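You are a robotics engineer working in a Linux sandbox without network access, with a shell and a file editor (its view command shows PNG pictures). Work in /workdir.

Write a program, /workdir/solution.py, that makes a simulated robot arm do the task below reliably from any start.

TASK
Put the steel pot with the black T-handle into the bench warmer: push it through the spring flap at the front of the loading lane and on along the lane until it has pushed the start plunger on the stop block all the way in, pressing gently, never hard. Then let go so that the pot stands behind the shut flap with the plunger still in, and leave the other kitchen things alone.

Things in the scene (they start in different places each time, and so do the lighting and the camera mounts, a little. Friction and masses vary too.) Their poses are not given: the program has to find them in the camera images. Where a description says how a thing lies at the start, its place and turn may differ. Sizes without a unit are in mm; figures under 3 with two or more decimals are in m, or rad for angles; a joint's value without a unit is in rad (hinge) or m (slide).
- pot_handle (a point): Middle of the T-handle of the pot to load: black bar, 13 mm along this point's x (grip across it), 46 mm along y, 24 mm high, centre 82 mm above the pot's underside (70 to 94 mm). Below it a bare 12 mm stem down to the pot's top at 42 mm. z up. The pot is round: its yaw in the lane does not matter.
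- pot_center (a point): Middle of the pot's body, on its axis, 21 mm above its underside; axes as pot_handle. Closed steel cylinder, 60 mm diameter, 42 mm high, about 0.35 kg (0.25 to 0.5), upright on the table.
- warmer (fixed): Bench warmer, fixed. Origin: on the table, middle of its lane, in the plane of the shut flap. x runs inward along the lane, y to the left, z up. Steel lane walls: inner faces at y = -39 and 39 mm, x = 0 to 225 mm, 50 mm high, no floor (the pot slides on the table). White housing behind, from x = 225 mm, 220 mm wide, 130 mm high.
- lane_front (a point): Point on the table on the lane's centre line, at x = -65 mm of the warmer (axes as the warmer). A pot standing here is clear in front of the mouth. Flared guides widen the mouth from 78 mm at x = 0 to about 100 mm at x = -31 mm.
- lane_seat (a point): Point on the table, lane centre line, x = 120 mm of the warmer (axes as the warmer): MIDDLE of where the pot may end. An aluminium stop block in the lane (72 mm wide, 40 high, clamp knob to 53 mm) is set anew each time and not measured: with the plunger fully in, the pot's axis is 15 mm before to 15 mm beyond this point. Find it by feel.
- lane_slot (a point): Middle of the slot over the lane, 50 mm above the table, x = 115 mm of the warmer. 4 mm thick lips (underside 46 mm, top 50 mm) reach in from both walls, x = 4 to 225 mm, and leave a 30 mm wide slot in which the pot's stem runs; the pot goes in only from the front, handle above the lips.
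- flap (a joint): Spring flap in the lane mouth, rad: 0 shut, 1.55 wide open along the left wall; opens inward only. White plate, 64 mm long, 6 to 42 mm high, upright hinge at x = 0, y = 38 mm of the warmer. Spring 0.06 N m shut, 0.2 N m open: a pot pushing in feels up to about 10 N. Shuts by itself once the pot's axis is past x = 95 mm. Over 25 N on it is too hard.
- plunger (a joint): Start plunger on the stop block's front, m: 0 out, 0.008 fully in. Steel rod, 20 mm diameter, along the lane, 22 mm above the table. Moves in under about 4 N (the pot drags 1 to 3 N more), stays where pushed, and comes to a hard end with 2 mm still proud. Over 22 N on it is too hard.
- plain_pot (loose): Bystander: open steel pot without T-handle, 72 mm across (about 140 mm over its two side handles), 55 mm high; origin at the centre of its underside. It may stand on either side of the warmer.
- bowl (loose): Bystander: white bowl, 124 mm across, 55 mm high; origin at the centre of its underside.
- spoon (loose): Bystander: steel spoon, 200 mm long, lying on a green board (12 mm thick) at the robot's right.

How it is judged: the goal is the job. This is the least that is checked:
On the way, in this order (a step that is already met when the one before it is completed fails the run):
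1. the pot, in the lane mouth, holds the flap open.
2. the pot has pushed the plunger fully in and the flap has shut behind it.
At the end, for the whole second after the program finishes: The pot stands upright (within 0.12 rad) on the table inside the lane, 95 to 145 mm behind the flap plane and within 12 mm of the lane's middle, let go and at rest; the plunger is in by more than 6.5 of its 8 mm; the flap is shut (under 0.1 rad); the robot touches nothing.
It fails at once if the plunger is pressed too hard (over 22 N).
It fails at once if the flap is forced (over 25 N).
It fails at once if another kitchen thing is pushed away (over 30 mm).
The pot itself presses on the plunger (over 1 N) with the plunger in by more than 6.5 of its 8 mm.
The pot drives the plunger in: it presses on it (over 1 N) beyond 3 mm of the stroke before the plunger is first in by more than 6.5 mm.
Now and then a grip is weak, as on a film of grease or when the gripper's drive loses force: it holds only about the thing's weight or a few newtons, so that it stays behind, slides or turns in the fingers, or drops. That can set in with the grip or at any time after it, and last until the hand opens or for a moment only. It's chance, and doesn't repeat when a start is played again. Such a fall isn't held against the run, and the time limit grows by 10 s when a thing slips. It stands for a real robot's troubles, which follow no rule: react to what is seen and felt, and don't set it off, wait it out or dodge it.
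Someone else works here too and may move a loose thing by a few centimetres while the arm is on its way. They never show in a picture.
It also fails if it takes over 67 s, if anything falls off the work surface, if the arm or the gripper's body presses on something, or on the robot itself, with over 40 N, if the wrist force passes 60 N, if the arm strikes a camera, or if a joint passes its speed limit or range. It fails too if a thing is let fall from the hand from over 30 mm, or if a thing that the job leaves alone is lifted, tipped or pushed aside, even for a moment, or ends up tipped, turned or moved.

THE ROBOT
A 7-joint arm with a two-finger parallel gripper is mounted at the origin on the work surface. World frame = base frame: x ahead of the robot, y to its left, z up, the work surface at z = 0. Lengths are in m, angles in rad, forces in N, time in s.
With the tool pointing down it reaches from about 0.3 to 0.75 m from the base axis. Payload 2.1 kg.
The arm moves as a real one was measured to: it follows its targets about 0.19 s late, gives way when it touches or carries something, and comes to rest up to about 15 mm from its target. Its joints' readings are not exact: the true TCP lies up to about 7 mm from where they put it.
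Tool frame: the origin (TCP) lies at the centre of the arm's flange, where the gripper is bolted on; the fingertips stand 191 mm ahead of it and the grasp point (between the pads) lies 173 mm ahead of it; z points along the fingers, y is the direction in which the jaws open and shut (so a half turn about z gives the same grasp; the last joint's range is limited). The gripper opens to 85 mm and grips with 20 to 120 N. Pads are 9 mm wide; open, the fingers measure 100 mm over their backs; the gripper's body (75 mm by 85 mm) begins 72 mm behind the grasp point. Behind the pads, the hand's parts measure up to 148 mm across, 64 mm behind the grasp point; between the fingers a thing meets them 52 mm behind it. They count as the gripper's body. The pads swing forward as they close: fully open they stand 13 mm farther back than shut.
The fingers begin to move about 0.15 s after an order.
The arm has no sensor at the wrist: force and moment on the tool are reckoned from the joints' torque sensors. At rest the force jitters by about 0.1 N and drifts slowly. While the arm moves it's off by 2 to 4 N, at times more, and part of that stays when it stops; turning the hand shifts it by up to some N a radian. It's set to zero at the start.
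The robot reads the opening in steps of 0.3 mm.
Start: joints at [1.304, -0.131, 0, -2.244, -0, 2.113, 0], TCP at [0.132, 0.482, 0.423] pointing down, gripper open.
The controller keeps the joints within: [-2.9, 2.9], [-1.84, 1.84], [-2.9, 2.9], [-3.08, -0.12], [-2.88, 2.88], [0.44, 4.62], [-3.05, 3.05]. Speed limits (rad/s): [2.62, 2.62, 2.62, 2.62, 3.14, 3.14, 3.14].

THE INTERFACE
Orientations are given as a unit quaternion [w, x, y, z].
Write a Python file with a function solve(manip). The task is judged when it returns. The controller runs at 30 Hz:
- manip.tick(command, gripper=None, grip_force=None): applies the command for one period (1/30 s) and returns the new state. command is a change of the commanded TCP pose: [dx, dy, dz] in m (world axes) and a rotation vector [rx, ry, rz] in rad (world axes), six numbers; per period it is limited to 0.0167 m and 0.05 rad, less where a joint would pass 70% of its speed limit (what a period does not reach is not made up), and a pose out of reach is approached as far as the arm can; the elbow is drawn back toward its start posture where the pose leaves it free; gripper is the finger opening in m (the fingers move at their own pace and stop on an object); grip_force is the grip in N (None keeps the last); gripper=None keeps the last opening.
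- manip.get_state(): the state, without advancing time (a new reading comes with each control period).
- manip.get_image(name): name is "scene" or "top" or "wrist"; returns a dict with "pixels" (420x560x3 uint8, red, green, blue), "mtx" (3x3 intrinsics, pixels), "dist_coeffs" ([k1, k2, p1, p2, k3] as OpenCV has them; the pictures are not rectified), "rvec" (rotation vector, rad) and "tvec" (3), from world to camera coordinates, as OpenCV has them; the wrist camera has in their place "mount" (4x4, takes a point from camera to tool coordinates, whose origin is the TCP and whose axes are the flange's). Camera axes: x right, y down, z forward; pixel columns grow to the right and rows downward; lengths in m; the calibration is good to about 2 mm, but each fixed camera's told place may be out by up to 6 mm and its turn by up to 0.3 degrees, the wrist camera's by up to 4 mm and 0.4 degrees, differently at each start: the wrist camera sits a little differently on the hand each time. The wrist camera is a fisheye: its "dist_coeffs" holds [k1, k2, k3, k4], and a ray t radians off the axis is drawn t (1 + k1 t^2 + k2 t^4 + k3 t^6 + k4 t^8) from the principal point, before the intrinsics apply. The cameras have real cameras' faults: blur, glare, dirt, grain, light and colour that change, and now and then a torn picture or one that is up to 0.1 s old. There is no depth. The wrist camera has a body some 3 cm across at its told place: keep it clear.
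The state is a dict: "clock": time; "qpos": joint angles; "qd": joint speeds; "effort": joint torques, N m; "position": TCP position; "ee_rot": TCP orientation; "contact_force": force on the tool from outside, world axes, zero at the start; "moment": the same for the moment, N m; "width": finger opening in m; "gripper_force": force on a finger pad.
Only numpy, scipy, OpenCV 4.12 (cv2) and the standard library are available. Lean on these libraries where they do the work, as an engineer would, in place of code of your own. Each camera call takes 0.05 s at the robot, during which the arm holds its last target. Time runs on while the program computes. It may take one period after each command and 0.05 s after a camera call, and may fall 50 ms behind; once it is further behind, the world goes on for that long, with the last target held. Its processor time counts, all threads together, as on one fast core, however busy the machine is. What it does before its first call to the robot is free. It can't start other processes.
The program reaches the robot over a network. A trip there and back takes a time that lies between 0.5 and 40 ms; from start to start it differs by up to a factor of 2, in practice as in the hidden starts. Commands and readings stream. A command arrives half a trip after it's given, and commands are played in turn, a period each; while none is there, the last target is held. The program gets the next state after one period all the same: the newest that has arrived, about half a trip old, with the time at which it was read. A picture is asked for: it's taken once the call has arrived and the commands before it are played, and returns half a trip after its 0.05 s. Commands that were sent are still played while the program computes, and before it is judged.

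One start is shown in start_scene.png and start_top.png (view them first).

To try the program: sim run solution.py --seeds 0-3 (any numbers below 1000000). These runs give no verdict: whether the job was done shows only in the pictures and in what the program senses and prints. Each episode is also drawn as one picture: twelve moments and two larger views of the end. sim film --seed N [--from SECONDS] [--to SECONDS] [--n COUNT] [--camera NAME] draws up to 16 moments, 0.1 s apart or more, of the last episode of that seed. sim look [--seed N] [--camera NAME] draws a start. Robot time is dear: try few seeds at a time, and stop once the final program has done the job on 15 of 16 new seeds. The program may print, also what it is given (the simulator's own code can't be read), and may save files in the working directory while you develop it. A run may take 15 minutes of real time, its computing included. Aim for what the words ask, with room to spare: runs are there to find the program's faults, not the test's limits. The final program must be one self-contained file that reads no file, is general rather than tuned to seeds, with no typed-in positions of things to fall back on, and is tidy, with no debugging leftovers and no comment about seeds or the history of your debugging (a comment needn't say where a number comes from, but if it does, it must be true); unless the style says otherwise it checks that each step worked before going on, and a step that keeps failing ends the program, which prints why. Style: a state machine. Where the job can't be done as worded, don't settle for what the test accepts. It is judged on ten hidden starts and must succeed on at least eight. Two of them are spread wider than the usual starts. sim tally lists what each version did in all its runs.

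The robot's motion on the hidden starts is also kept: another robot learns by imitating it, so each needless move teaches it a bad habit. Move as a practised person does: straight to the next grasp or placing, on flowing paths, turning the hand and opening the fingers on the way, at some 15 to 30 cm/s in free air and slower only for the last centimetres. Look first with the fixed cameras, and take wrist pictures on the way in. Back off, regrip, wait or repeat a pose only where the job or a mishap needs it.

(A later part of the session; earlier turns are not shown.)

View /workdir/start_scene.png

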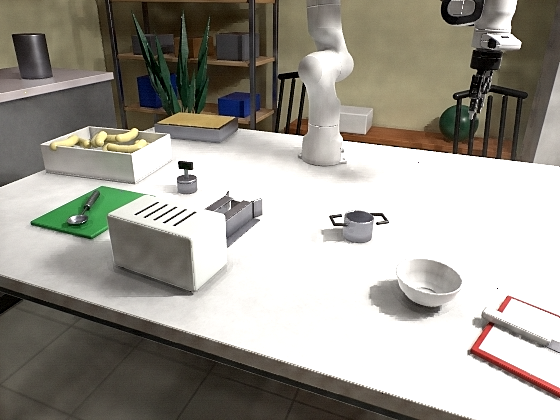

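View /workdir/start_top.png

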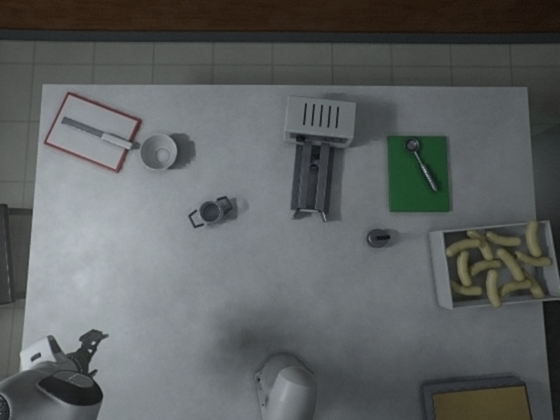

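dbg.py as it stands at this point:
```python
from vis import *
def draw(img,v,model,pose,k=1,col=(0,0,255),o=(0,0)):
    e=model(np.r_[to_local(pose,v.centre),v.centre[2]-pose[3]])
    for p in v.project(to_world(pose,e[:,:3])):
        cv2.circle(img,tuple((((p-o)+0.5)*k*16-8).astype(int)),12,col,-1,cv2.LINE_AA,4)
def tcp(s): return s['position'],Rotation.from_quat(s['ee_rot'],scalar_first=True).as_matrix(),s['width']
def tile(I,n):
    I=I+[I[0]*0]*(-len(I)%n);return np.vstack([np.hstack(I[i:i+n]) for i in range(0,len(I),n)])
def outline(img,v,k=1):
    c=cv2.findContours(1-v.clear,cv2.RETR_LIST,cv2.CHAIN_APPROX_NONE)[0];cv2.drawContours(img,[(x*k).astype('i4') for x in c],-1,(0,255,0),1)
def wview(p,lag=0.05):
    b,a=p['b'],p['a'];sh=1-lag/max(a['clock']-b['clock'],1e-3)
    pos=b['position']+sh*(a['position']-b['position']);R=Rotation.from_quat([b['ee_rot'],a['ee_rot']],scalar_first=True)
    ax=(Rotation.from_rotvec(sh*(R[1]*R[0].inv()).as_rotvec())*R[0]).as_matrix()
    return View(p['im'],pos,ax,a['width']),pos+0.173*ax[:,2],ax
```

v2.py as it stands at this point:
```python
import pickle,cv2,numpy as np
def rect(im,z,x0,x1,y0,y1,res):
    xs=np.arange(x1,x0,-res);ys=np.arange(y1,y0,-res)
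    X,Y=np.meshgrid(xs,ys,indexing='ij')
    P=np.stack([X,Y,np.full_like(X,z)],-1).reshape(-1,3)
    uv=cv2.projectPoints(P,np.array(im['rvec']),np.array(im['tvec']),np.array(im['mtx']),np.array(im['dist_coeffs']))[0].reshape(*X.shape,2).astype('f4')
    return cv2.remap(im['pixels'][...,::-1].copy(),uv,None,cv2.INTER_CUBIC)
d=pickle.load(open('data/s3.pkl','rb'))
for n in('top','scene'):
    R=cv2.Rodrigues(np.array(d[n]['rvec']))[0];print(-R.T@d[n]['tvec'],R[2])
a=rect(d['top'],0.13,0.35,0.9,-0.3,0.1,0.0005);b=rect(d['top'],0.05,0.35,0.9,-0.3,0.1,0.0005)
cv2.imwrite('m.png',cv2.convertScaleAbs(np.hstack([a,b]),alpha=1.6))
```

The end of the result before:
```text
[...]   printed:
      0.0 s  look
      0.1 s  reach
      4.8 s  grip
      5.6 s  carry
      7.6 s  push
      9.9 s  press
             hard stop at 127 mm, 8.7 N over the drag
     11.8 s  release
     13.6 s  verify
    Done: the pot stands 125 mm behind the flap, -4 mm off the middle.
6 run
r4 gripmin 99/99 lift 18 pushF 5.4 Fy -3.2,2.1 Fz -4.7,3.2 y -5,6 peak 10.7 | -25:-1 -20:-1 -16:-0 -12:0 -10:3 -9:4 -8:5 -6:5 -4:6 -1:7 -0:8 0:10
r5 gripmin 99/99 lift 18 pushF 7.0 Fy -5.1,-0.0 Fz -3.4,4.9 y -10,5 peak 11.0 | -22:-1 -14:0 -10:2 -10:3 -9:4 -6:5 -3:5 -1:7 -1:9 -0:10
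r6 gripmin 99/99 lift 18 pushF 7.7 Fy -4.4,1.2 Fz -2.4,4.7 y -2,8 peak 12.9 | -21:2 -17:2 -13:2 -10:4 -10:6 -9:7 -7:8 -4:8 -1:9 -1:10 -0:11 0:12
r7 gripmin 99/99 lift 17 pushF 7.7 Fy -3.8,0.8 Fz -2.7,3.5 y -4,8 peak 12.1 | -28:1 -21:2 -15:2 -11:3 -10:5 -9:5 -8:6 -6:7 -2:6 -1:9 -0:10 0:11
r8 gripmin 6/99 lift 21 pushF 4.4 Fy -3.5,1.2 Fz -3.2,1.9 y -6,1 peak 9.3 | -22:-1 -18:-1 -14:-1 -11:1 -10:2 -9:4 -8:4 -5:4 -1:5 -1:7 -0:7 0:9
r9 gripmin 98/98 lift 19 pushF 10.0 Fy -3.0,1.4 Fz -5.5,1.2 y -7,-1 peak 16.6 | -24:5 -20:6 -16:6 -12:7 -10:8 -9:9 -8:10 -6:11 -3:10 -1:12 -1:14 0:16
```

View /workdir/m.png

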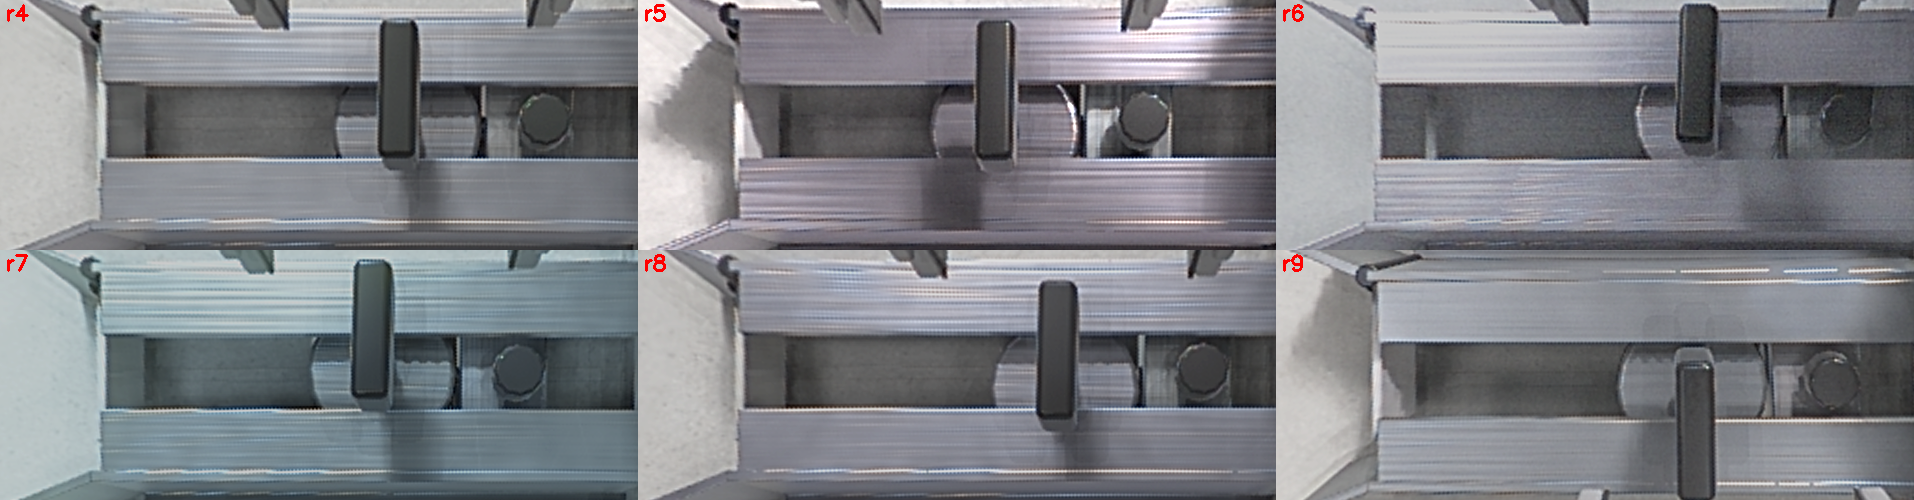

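```bash
cd /workdir; mkdir -p looks; for s in $(seq 100 159); do f=$(sim look --seed $s --camera top | awk '{print $2}'); mv $f looks/t$s.png; done
cat > v11.py <<'E'
import pickle,sys,glob
from dbg import *
np.set_printoptions(precision=2,suppress=True,linewidth=200,floatmode='fixed')
cal=pickle.load(open('data/s3.pkl','rb'))['top'];I=[];out=[]
def body(e):
    return pot_edges(e)[len(handle_edges(e)):]
for fn in sorted(glob.glob('looks/t*.png')):
    img=cv2.imread(fn);v=View(dict(cal,pixels=img[...,::-1]));w=find_warmer(v)
    C=[]
    for g in dark_bars(v,np.array([0.22,-0.55]),(0.55,1.1))[:30]:
        x,y=to_local(w,g)
        if x>0 and abs(y)<(0.07 if x<0.195 else 0.13):continue
        p,s=fit_edges(v,pot_edges,g,(0.006,0.006,0.2,0))
        h=fit_edges(v,handle_edges,p,(0,0,0,0))[1];b=fit_edges(v,body,p,(0,0,0,0))[1]
        gx=np.dstack(np.meshgrid(np.linspace(-.003,.003,3),np.linspace(-.018,.018,9),[0.09])).reshape(9,3,3)
        val=v.sample(v.project(to_world(p,gx)))[0]
        a=np.arange(36)*np.pi/18;ring=v.sample(v.project(to_world(p,np.array([np.c_[r*np.cos(a),r*np.sin(a),0*a+.03] for r in (.047,.055)]))))[0]
        C.append((s,h,b,np.percentile(ring,10)-np.percentile(val,80),p))
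    C.sort(key=lambda c:-c[0]*np.clip(c[3],0.1,0.6))
    print(fn[6:10],w[:3],to_local(w,C[0][4]),[np.r_[c[:4],c[4][:2]] for c in C[:2]],np.array(max(C[1:],key=lambda c:c[0])[:4]))
    u=v.project(to_world(C[0][4],[(0,0,.04)]))[0];cv2.circle(img,tuple(u.astype(int)),20,(0,0,255),1)
    I.append(cv2.resize(img[70:290,100:470],None,fx=.85,fy=.85))
cv2.imwrite('m.png',tile(I,6))
E
python3 v11.py | sed 's/array//g'
```

View /workdir/m.png

```text
t100 [ 0.48  0.08 -0.14] [ 0.04 -0.25] [([ 0.53,  0.68,  0.38,  0.70,  0.48, -0.17]), ([ 0.39,  0.49,  0.29,  0.31,  0.27, -0.55])] [ 0.46  0.57  0.35 -0.82]
t101 [ 0.56 -0.12  0.05] [-0.07 -0.12] [([ 0.53,  0.65,  0.42,  0.83,  0.50, -0.24]), ([0.32, 0.52, 0.08, 0.52, 0.77, 0.50])] [ 0.40  0.51  0.27 -0.75]
t102 [ 0.49  0.04 -0.04] [0.04 0.14] [([0.56, 0.65, 0.46, 0.66, 0.54, 0.17]), ([ 0.36,  0.44,  0.29,  0.22,  0.46, -0.52])] [ 0.42  0.39  0.48 -0.38]
t103 [ 0.53 -0.08  0.17] [ 0.03 -0.39] [([ 0.27,  0.42,  0.10,  0.23,  0.63, -0.46]), ([ 0.34,  0.45,  0.26,  0.15,  0.48, -0.54])] [0.42 0.50 0.34 0.04]
t104 [ 0.57  0.04 -0.14] [ 0.02 -0.16] [([ 0.58,  0.68,  0.46,  1.26,  0.57, -0.12]), ([ 0.39,  0.50,  0.30,  0.37,  0.44, -0.53])] [ 0.44  0.60  0.30 -0.85]
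t105 [0.49 0.09 0.01] [-0.05 -0.64] [([ 0.41,  0.50,  0.29,  0.51,  0.44, -0.56]), ([0.37, 0.48, 0.26, 0.49, 0.43, 0.28])] [0.37 0.48 0.26 0.49]
t106 [0.49 0.07 0.04] [ 0.08 -0.34] [([ 0.60,  0.70,  0.51,  0.97,  0.58, -0.26]), ([ 0.42,  0.50,  0.32,  0.16,  0.46, -0.54])] [ 0.43  0.48  0.36 -0.64]
t107 [0.57 0.00 0.12] [-0.16 -0.18] [([ 0.50,  0.63,  0.38,  0.83,  0.43, -0.20]), ([0.47, 0.54, 0.42, 0.29, 0.46, 0.33])] [0.47 0.54 0.42 0.29]
t108 [ 0.51 -0.03 -0.07] [-0.07 -0.53] [([ 0.40,  0.52,  0.28,  0.44,  0.41, -0.55]), ([ 0.29,  0.41,  0.15,  0.30,  0.53, -0.44])] [0.45 0.54 0.37 0.04]
t109 [ 0.47  0.17 -0.08] [ 0.04 -0.43] [([ 0.51,  0.58,  0.47,  0.74,  0.48, -0.27]), ([ 0.40,  0.48,  0.31,  0.15,  0.25, -0.54])] [0.42 0.50 0.32 0.12]
t110 [0.53 0.09 0.02] [-0.06 -0.32] [([ 0.53,  0.62,  0.44,  0.67,  0.47, -0.23]), ([ 0.37,  0.56,  0.15,  0.22,  0.43, -0.52])] [0.37 0.56 0.15 0.22]
t111 [0.47 0.08 0.09] [-0.12 -0.41] [([ 0.57,  0.64,  0.51,  0.76,  0.39, -0.33]), ([ 0.42,  0.53,  0.31,  0.39,  0.44, -0.52])] [ 0.43  0.54  0.31 -0.82]
t112 [ 0.50  0.07 -0.18] [-0.17  0.20] [([0.53, 0.68, 0.37, 0.22, 0.37, 0.29]), ([0.34, 0.48, 0.18, 0.17, 0.76, 0.51])] [ 0.43  0.46  0.41 -0.10]
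t113 [ 0.56 -0.00  0.07] [-0.15 -0.54] [([ 0.39,  0.52,  0.26,  0.42,  0.45, -0.55]), ([0.52, 0.67, 0.38, 0.29, 0.43, 0.30])] [0.52 0.67 0.38 0.29]
t114 [ 0.53 -0.14  0.08] [0.03 0.26] [([0.59, 0.70, 0.45, 0.55, 0.54, 0.12]), ([ 0.43,  0.56,  0.30,  0.27,  0.45, -0.55])] [ 0.44  0.54  0.33 -0.33]
t115 [0.51 0.07 0.17] [-0.17 -0.31] [([ 0.53,  0.62,  0.43,  0.61,  0.39, -0.26]), ([0.30, 0.47, 0.11, 0.19, 0.75, 0.52])] [ 0.36  0.51  0.22 -0.54]
t116 [0.48 0.10 0.23] [0.04 0.22] [([0.47, 0.63, 0.32, 0.16, 0.48, 0.32]), ([ 0.32,  0.41,  0.25,  0.20,  0.47, -0.54])] [0.32 0.41 0.25 0.20]
t117 [ 0.46 -0.07 -0.03] [-0.04 -0.26] [([ 0.57,  0.68,  0.46,  0.97,  0.41, -0.33]), ([ 0.40,  0.53,  0.29,  0.57,  0.44, -0.54])] [ 0.46  0.50  0.42 -0.87]
t118 [ 0.57 -0.00 -0.06] [-0.10  0.32] [([0.45, 0.61, 0.29, 0.01, 0.49, 0.33]), ([ 0.36,  0.42,  0.28, -0.15,  0.57,  0.04])] [ 0.36  0.42  0.28 -0.15]
t119 [ 0.56  0.07 -0.11] [-0.00 -0.27] [([ 0.54,  0.66,  0.41,  0.76,  0.52, -0.20]), ([0.29, 0.51, 0.06, 0.28, 0.74, 0.50])] [ 0.45  0.59  0.31 -0.72]
t120 [0.50 0.07 0.09] [-0.09 -0.42] [([ 0.56,  0.60,  0.50,  0.93,  0.45, -0.36]), ([ 0.46,  0.59,  0.33,  0.39,  0.27, -0.55])] [0.46 0.59 0.33 0.39]
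t121 [ 0.45 -0.05  0.06] [ 0.10 -0.15] [([ 0.55,  0.65,  0.43,  0.88,  0.56, -0.20]), ([ 0.41,  0.52,  0.31,  0.53,  0.44, -0.52])] [ 0.44  0.58  0.39 -1.17]
t122 [ 0.56  0.04 -0.07] [-0.12  0.22] [([0.38, 0.46, 0.30, 0.43, 0.45, 0.27]), ([0.33, 0.53, 0.09, 0.41, 0.74, 0.50])] [ 0.47  0.61  0.33 -0.11]
t123 [ 0.51 -0.11 -0.11] [-0.16  0.40] [([0.59, 0.72, 0.46, 0.54, 0.40, 0.30]), ([0.38, 0.48, 0.30, 0.31, 0.39, 0.29])] [0.42 0.53 0.31 0.19]
t124 [0.54 0.15 0.13] [-0.09  0.02] [([0.51, 0.67, 0.36, 0.48, 0.44, 0.16]), ([ 0.29,  0.47,  0.19,  0.21,  0.43, -0.52])] [ 0.38  0.65  0.11 -0.44]
t125 [ 0.56  0.06 -0.08] [-0.07 -0.38] [([ 0.48,  0.56,  0.41,  0.47,  0.46, -0.31]), ([ 0.31,  0.50,  0.18,  0.28,  0.46, -0.51])] [ 0.39  0.51  0.25 -0.30]
t126 [ 0.57 -0.00  0.22] [-0.15 -0.22] [([ 0.51,  0.62,  0.46,  0.63,  0.47, -0.25]), ([ 0.39,  0.50,  0.28,  0.29,  0.28, -0.56])] [0.44 0.51 0.39 0.25]
t127 [0.48 0.01 0.17] [ 0.06 -0.18] [([ 0.52,  0.65,  0.40,  0.56,  0.57, -0.16]), ([ 0.33,  0.52,  0.11,  0.21,  0.42, -0.48])] [ 0.40  0.56  0.27 -0.50]
t128 [ 0.50 -0.00 -0.02] [-0.12  0.29] [([0.49, 0.68, 0.35, 0.29, 0.39, 0.29]), ([0.31, 0.52, 0.06, 0.30, 0.76, 0.52])] [ 0.41  0.61  0.21 -0.30]
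t129 [ 0.45 -0.11  0.21] [-0.18 -0.39] [([ 0.30,  0.46,  0.14,  0.16,  0.36, -0.53]), ([ 0.38,  0.52,  0.26, -0.10,  0.70,  0.53])] [ 0.38  0.52  0.26 -0.10]
t130 [ 0.46 -0.05 -0.03] [ 0.02 -0.16] [([ 0.53,  0.67,  0.37,  0.69,  0.47, -0.22]), ([ 0.41,  0.47,  0.35,  0.23,  0.42, -0.51])] [ 0.45  0.55  0.32 -0.59]
t131 [ 0.50 -0.05 -0.12] [ 0.03 -0.20] [([ 0.53,  0.60,  0.47,  0.88,  0.50, -0.25]), ([ 0.37,  0.49,  0.27,  0.33,  0.46, -0.55])] [ 0.41  0.57  0.23 -0.15]
t132 [ 0.47 -0.06  0.20] [0.07 0.30] [([0.53, 0.70, 0.35, 0.34, 0.48, 0.25]), ([ 0.41,  0.47,  0.33,  0.18,  0.44, -0.55])] [ 0.42  0.63  0.20 -0.19]
t133 [ 0.48 -0.06  0.07] [-0.09 -0.46] [([ 0.39,  0.59,  0.19,  0.40,  0.42, -0.52]), ([0.33, 0.54, 0.09, 0.34, 0.71, 0.48])] [0.52 0.66 0.36 0.20]
t134 [0.55 0.04 0.14] [-0.30 -0.51] [([ 0.32,  0.48,  0.16,  0.30,  0.32, -0.51]), ([0.53, 0.68, 0.39, 0.17, 0.42, 0.37])] [0.53 0.68 0.39 0.17]
t135 [0.47 0.01 0.22] [0.04 0.28] [([0.52, 0.66, 0.38, 0.44, 0.45, 0.30]), ([ 0.30,  0.43,  0.19,  0.32,  0.55, -0.44])] [0.39 0.50 0.30 0.22]
t136 [ 0.51  0.04 -0.02] [-0.10  0.28] [([0.34, 0.39, 0.31, 0.29, 0.42, 0.32]), ([ 0.39,  0.47,  0.34,  0.24,  0.47, -0.54])] [0.51 0.69 0.38 0.07]
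t137 [0.51 0.10 0.09] [-0.12 -0.46] [([ 0.55,  0.63,  0.47,  0.88,  0.44, -0.37]), ([ 0.39,  0.51,  0.29,  0.41,  0.48, -0.54])] [ 0.46  0.58  0.35 -0.37]
t138 [0.55 0.09 0.21] [-0.15 -0.30] [([ 0.52,  0.66,  0.40,  0.83,  0.47, -0.23]), ([0.25, 0.45, 0.03, 0.42, 0.63, 0.56])] [0.43 0.63 0.23 0.00]
t139 [ 0.47  0.11 -0.18] [-0.03  0.22] [([0.53, 0.67, 0.40, 0.53, 0.48, 0.33]), ([ 0.39,  0.44,  0.35,  0.37,  0.42, -0.53])] [ 0.42  0.59  0.24 -0.19]
t140 [ 0.56  0.08 -0.10] [-0.11 -0.37] [([ 0.56,  0.64,  0.50,  0.83,  0.41, -0.28]), ([ 0.41,  0.52,  0.30,  0.36,  0.44, -0.52])] [0.41 0.52 0.30 0.36]
t141 [ 0.54 -0.07 -0.10] [-0.12 -0.14] [([ 0.54,  0.68,  0.40,  0.78,  0.41, -0.20]), ([0.38, 0.58, 0.16, 0.36, 0.73, 0.49])] [ 0.48  0.60  0.34 -0.79]
t142 [0.53 0.00 0.21] [-0.01 -0.19] [([ 0.55,  0.66,  0.44,  0.85,  0.56, -0.19]), ([ 0.34,  0.53,  0.16,  0.21,  0.45, -0.51])] [ 0.46  0.62  0.37 -0.71]
t143 [0.53 0.02 0.10] [-0.05  0.22] [([0.53, 0.67, 0.39, 0.38, 0.46, 0.23]), ([0.32, 0.53, 0.07, 0.29, 0.74, 0.51])] [ 0.41  0.68  0.13 -0.35]
t144 [ 0.48 -0.03 -0.13] [-0.01 -0.18] [([ 0.55,  0.62,  0.50,  0.89,  0.44, -0.21]), ([ 0.41,  0.50,  0.32,  0.14,  0.25, -0.55])] [0.44 0.53 0.36 0.04]
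t145 [ 0.49  0.01 -0.08] [-0.11 -0.23] [([ 0.52,  0.60,  0.44,  0.56,  0.36, -0.21]), ([ 0.40,  0.51,  0.28,  0.48,  0.43, -0.55])] [ 0.42  0.41  0.36 -0.78]
t146 [ 0.48  0.09 -0.05] [-0.10  0.07] [([0.55, 0.65, 0.42, 0.46, 0.38, 0.16]), ([ 0.39,  0.51,  0.28,  0.27,  0.43, -0.52])] [0.40 0.48 0.31 0.16]
t147 [ 0.46 -0.08  0.05] [-0.05 -0.46] [([ 0.39,  0.52,  0.26,  0.36,  0.44, -0.54]), ([0.51, 0.67, 0.34, 0.23, 0.44, 0.29])] [0.51 0.67 0.34 0.23]
t148 [0.44 0.13 0.11] [-0.06 -0.66] [([ 0.32,  0.41,  0.22,  0.57,  0.45, -0.54]), ([ 0.37,  0.49,  0.24,  0.45,  0.45, -0.54])] [0.48 0.61 0.32 0.14]
t149 [ 0.51 -0.12  0.10] [0.04 0.32] [([0.55, 0.68, 0.43, 0.37, 0.51, 0.20]), ([ 0.36,  0.48,  0.26,  0.40,  0.44, -0.55])] [0.49 0.58 0.43 0.05]
t150 [ 0.47  0.13 -0.07] [ 0.05 -0.36] [([ 0.49,  0.58,  0.40,  0.44,  0.49, -0.24]), ([ 0.35,  0.46,  0.26,  0.41,  0.44, -0.54])] [0.36 0.47 0.26 0.19]
t151 [0.53 0.06 0.06] [0.24 0.42] [([0.28, 0.49, 0.04, 0.41, 0.75, 0.50]), ([ 0.33,  0.40,  0.27,  0.13,  0.43, -0.54])] [ 0.36  0.62  0.11 -0.22]
t152 [ 0.56 -0.12  0.06] [ 0.05 -0.11] [([ 0.55,  0.70,  0.40,  0.59,  0.62, -0.22]), ([0.37, 0.54, 0.21, 0.32, 0.44, 0.18])] [ 0.44  0.49  0.33 -0.72]
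t153 [0.56 0.08 0.14] [-0.17 -0.29] [([ 0.56,  0.65,  0.49,  0.83,  0.43, -0.23]), ([ 0.45,  0.58,  0.31,  0.34,  0.25, -0.54])] [0.45 0.58 0.31 0.34]
t154 [ 0.47  0.03 -0.11] [-0.00  0.16] [([0.54, 0.61, 0.45, 0.67, 0.48, 0.19]), ([0.30, 0.52, 0.08, 0.46, 0.74, 0.52])] [ 0.42  0.37  0.44 -0.25]
t155 [0.47 0.02 0.06] [-0.02  0.24] [([0.52, 0.71, 0.33, 0.37, 0.44, 0.26]), ([ 0.35,  0.48,  0.27,  0.46,  0.42, -0.53])] [0.43 0.52 0.34 0.27]
t156 [ 0.48 -0.10 -0.12] [-0.10 -0.19] [([ 0.53,  0.62,  0.46,  0.67,  0.37, -0.28]), ([ 0.38,  0.50,  0.26,  0.32,  0.45, -0.54])] [ 0.40  0.50  0.28 -0.45]
t157 [ 0.54  0.14 -0.11] [ 0.05 -0.21] [([ 0.47,  0.61,  0.39,  1.03,  0.56, -0.07]), ([ 0.38,  0.47,  0.27,  0.25,  0.25, -0.54])] [0.40 0.61 0.17 0.06]
t158 [0.54 0.08 0.06] [-0.14 -0.62] [([ 0.36,  0.46,  0.26,  0.31,  0.44, -0.54]), ([0.45, 0.61, 0.30, 0.16, 0.50, 0.26])] [0.45 0.61 0.30 0.16]
t159 [ 0.46  0.00 -0.04] [-0.01 -0.32] [([ 0.50,  0.60,  0.40,  0.81,  0.44, -0.32]), ([0.43, 0.62, 0.25, 0.20, 0.71, 0.52])] [ 0.47  0.59  0.35 -0.86]
```

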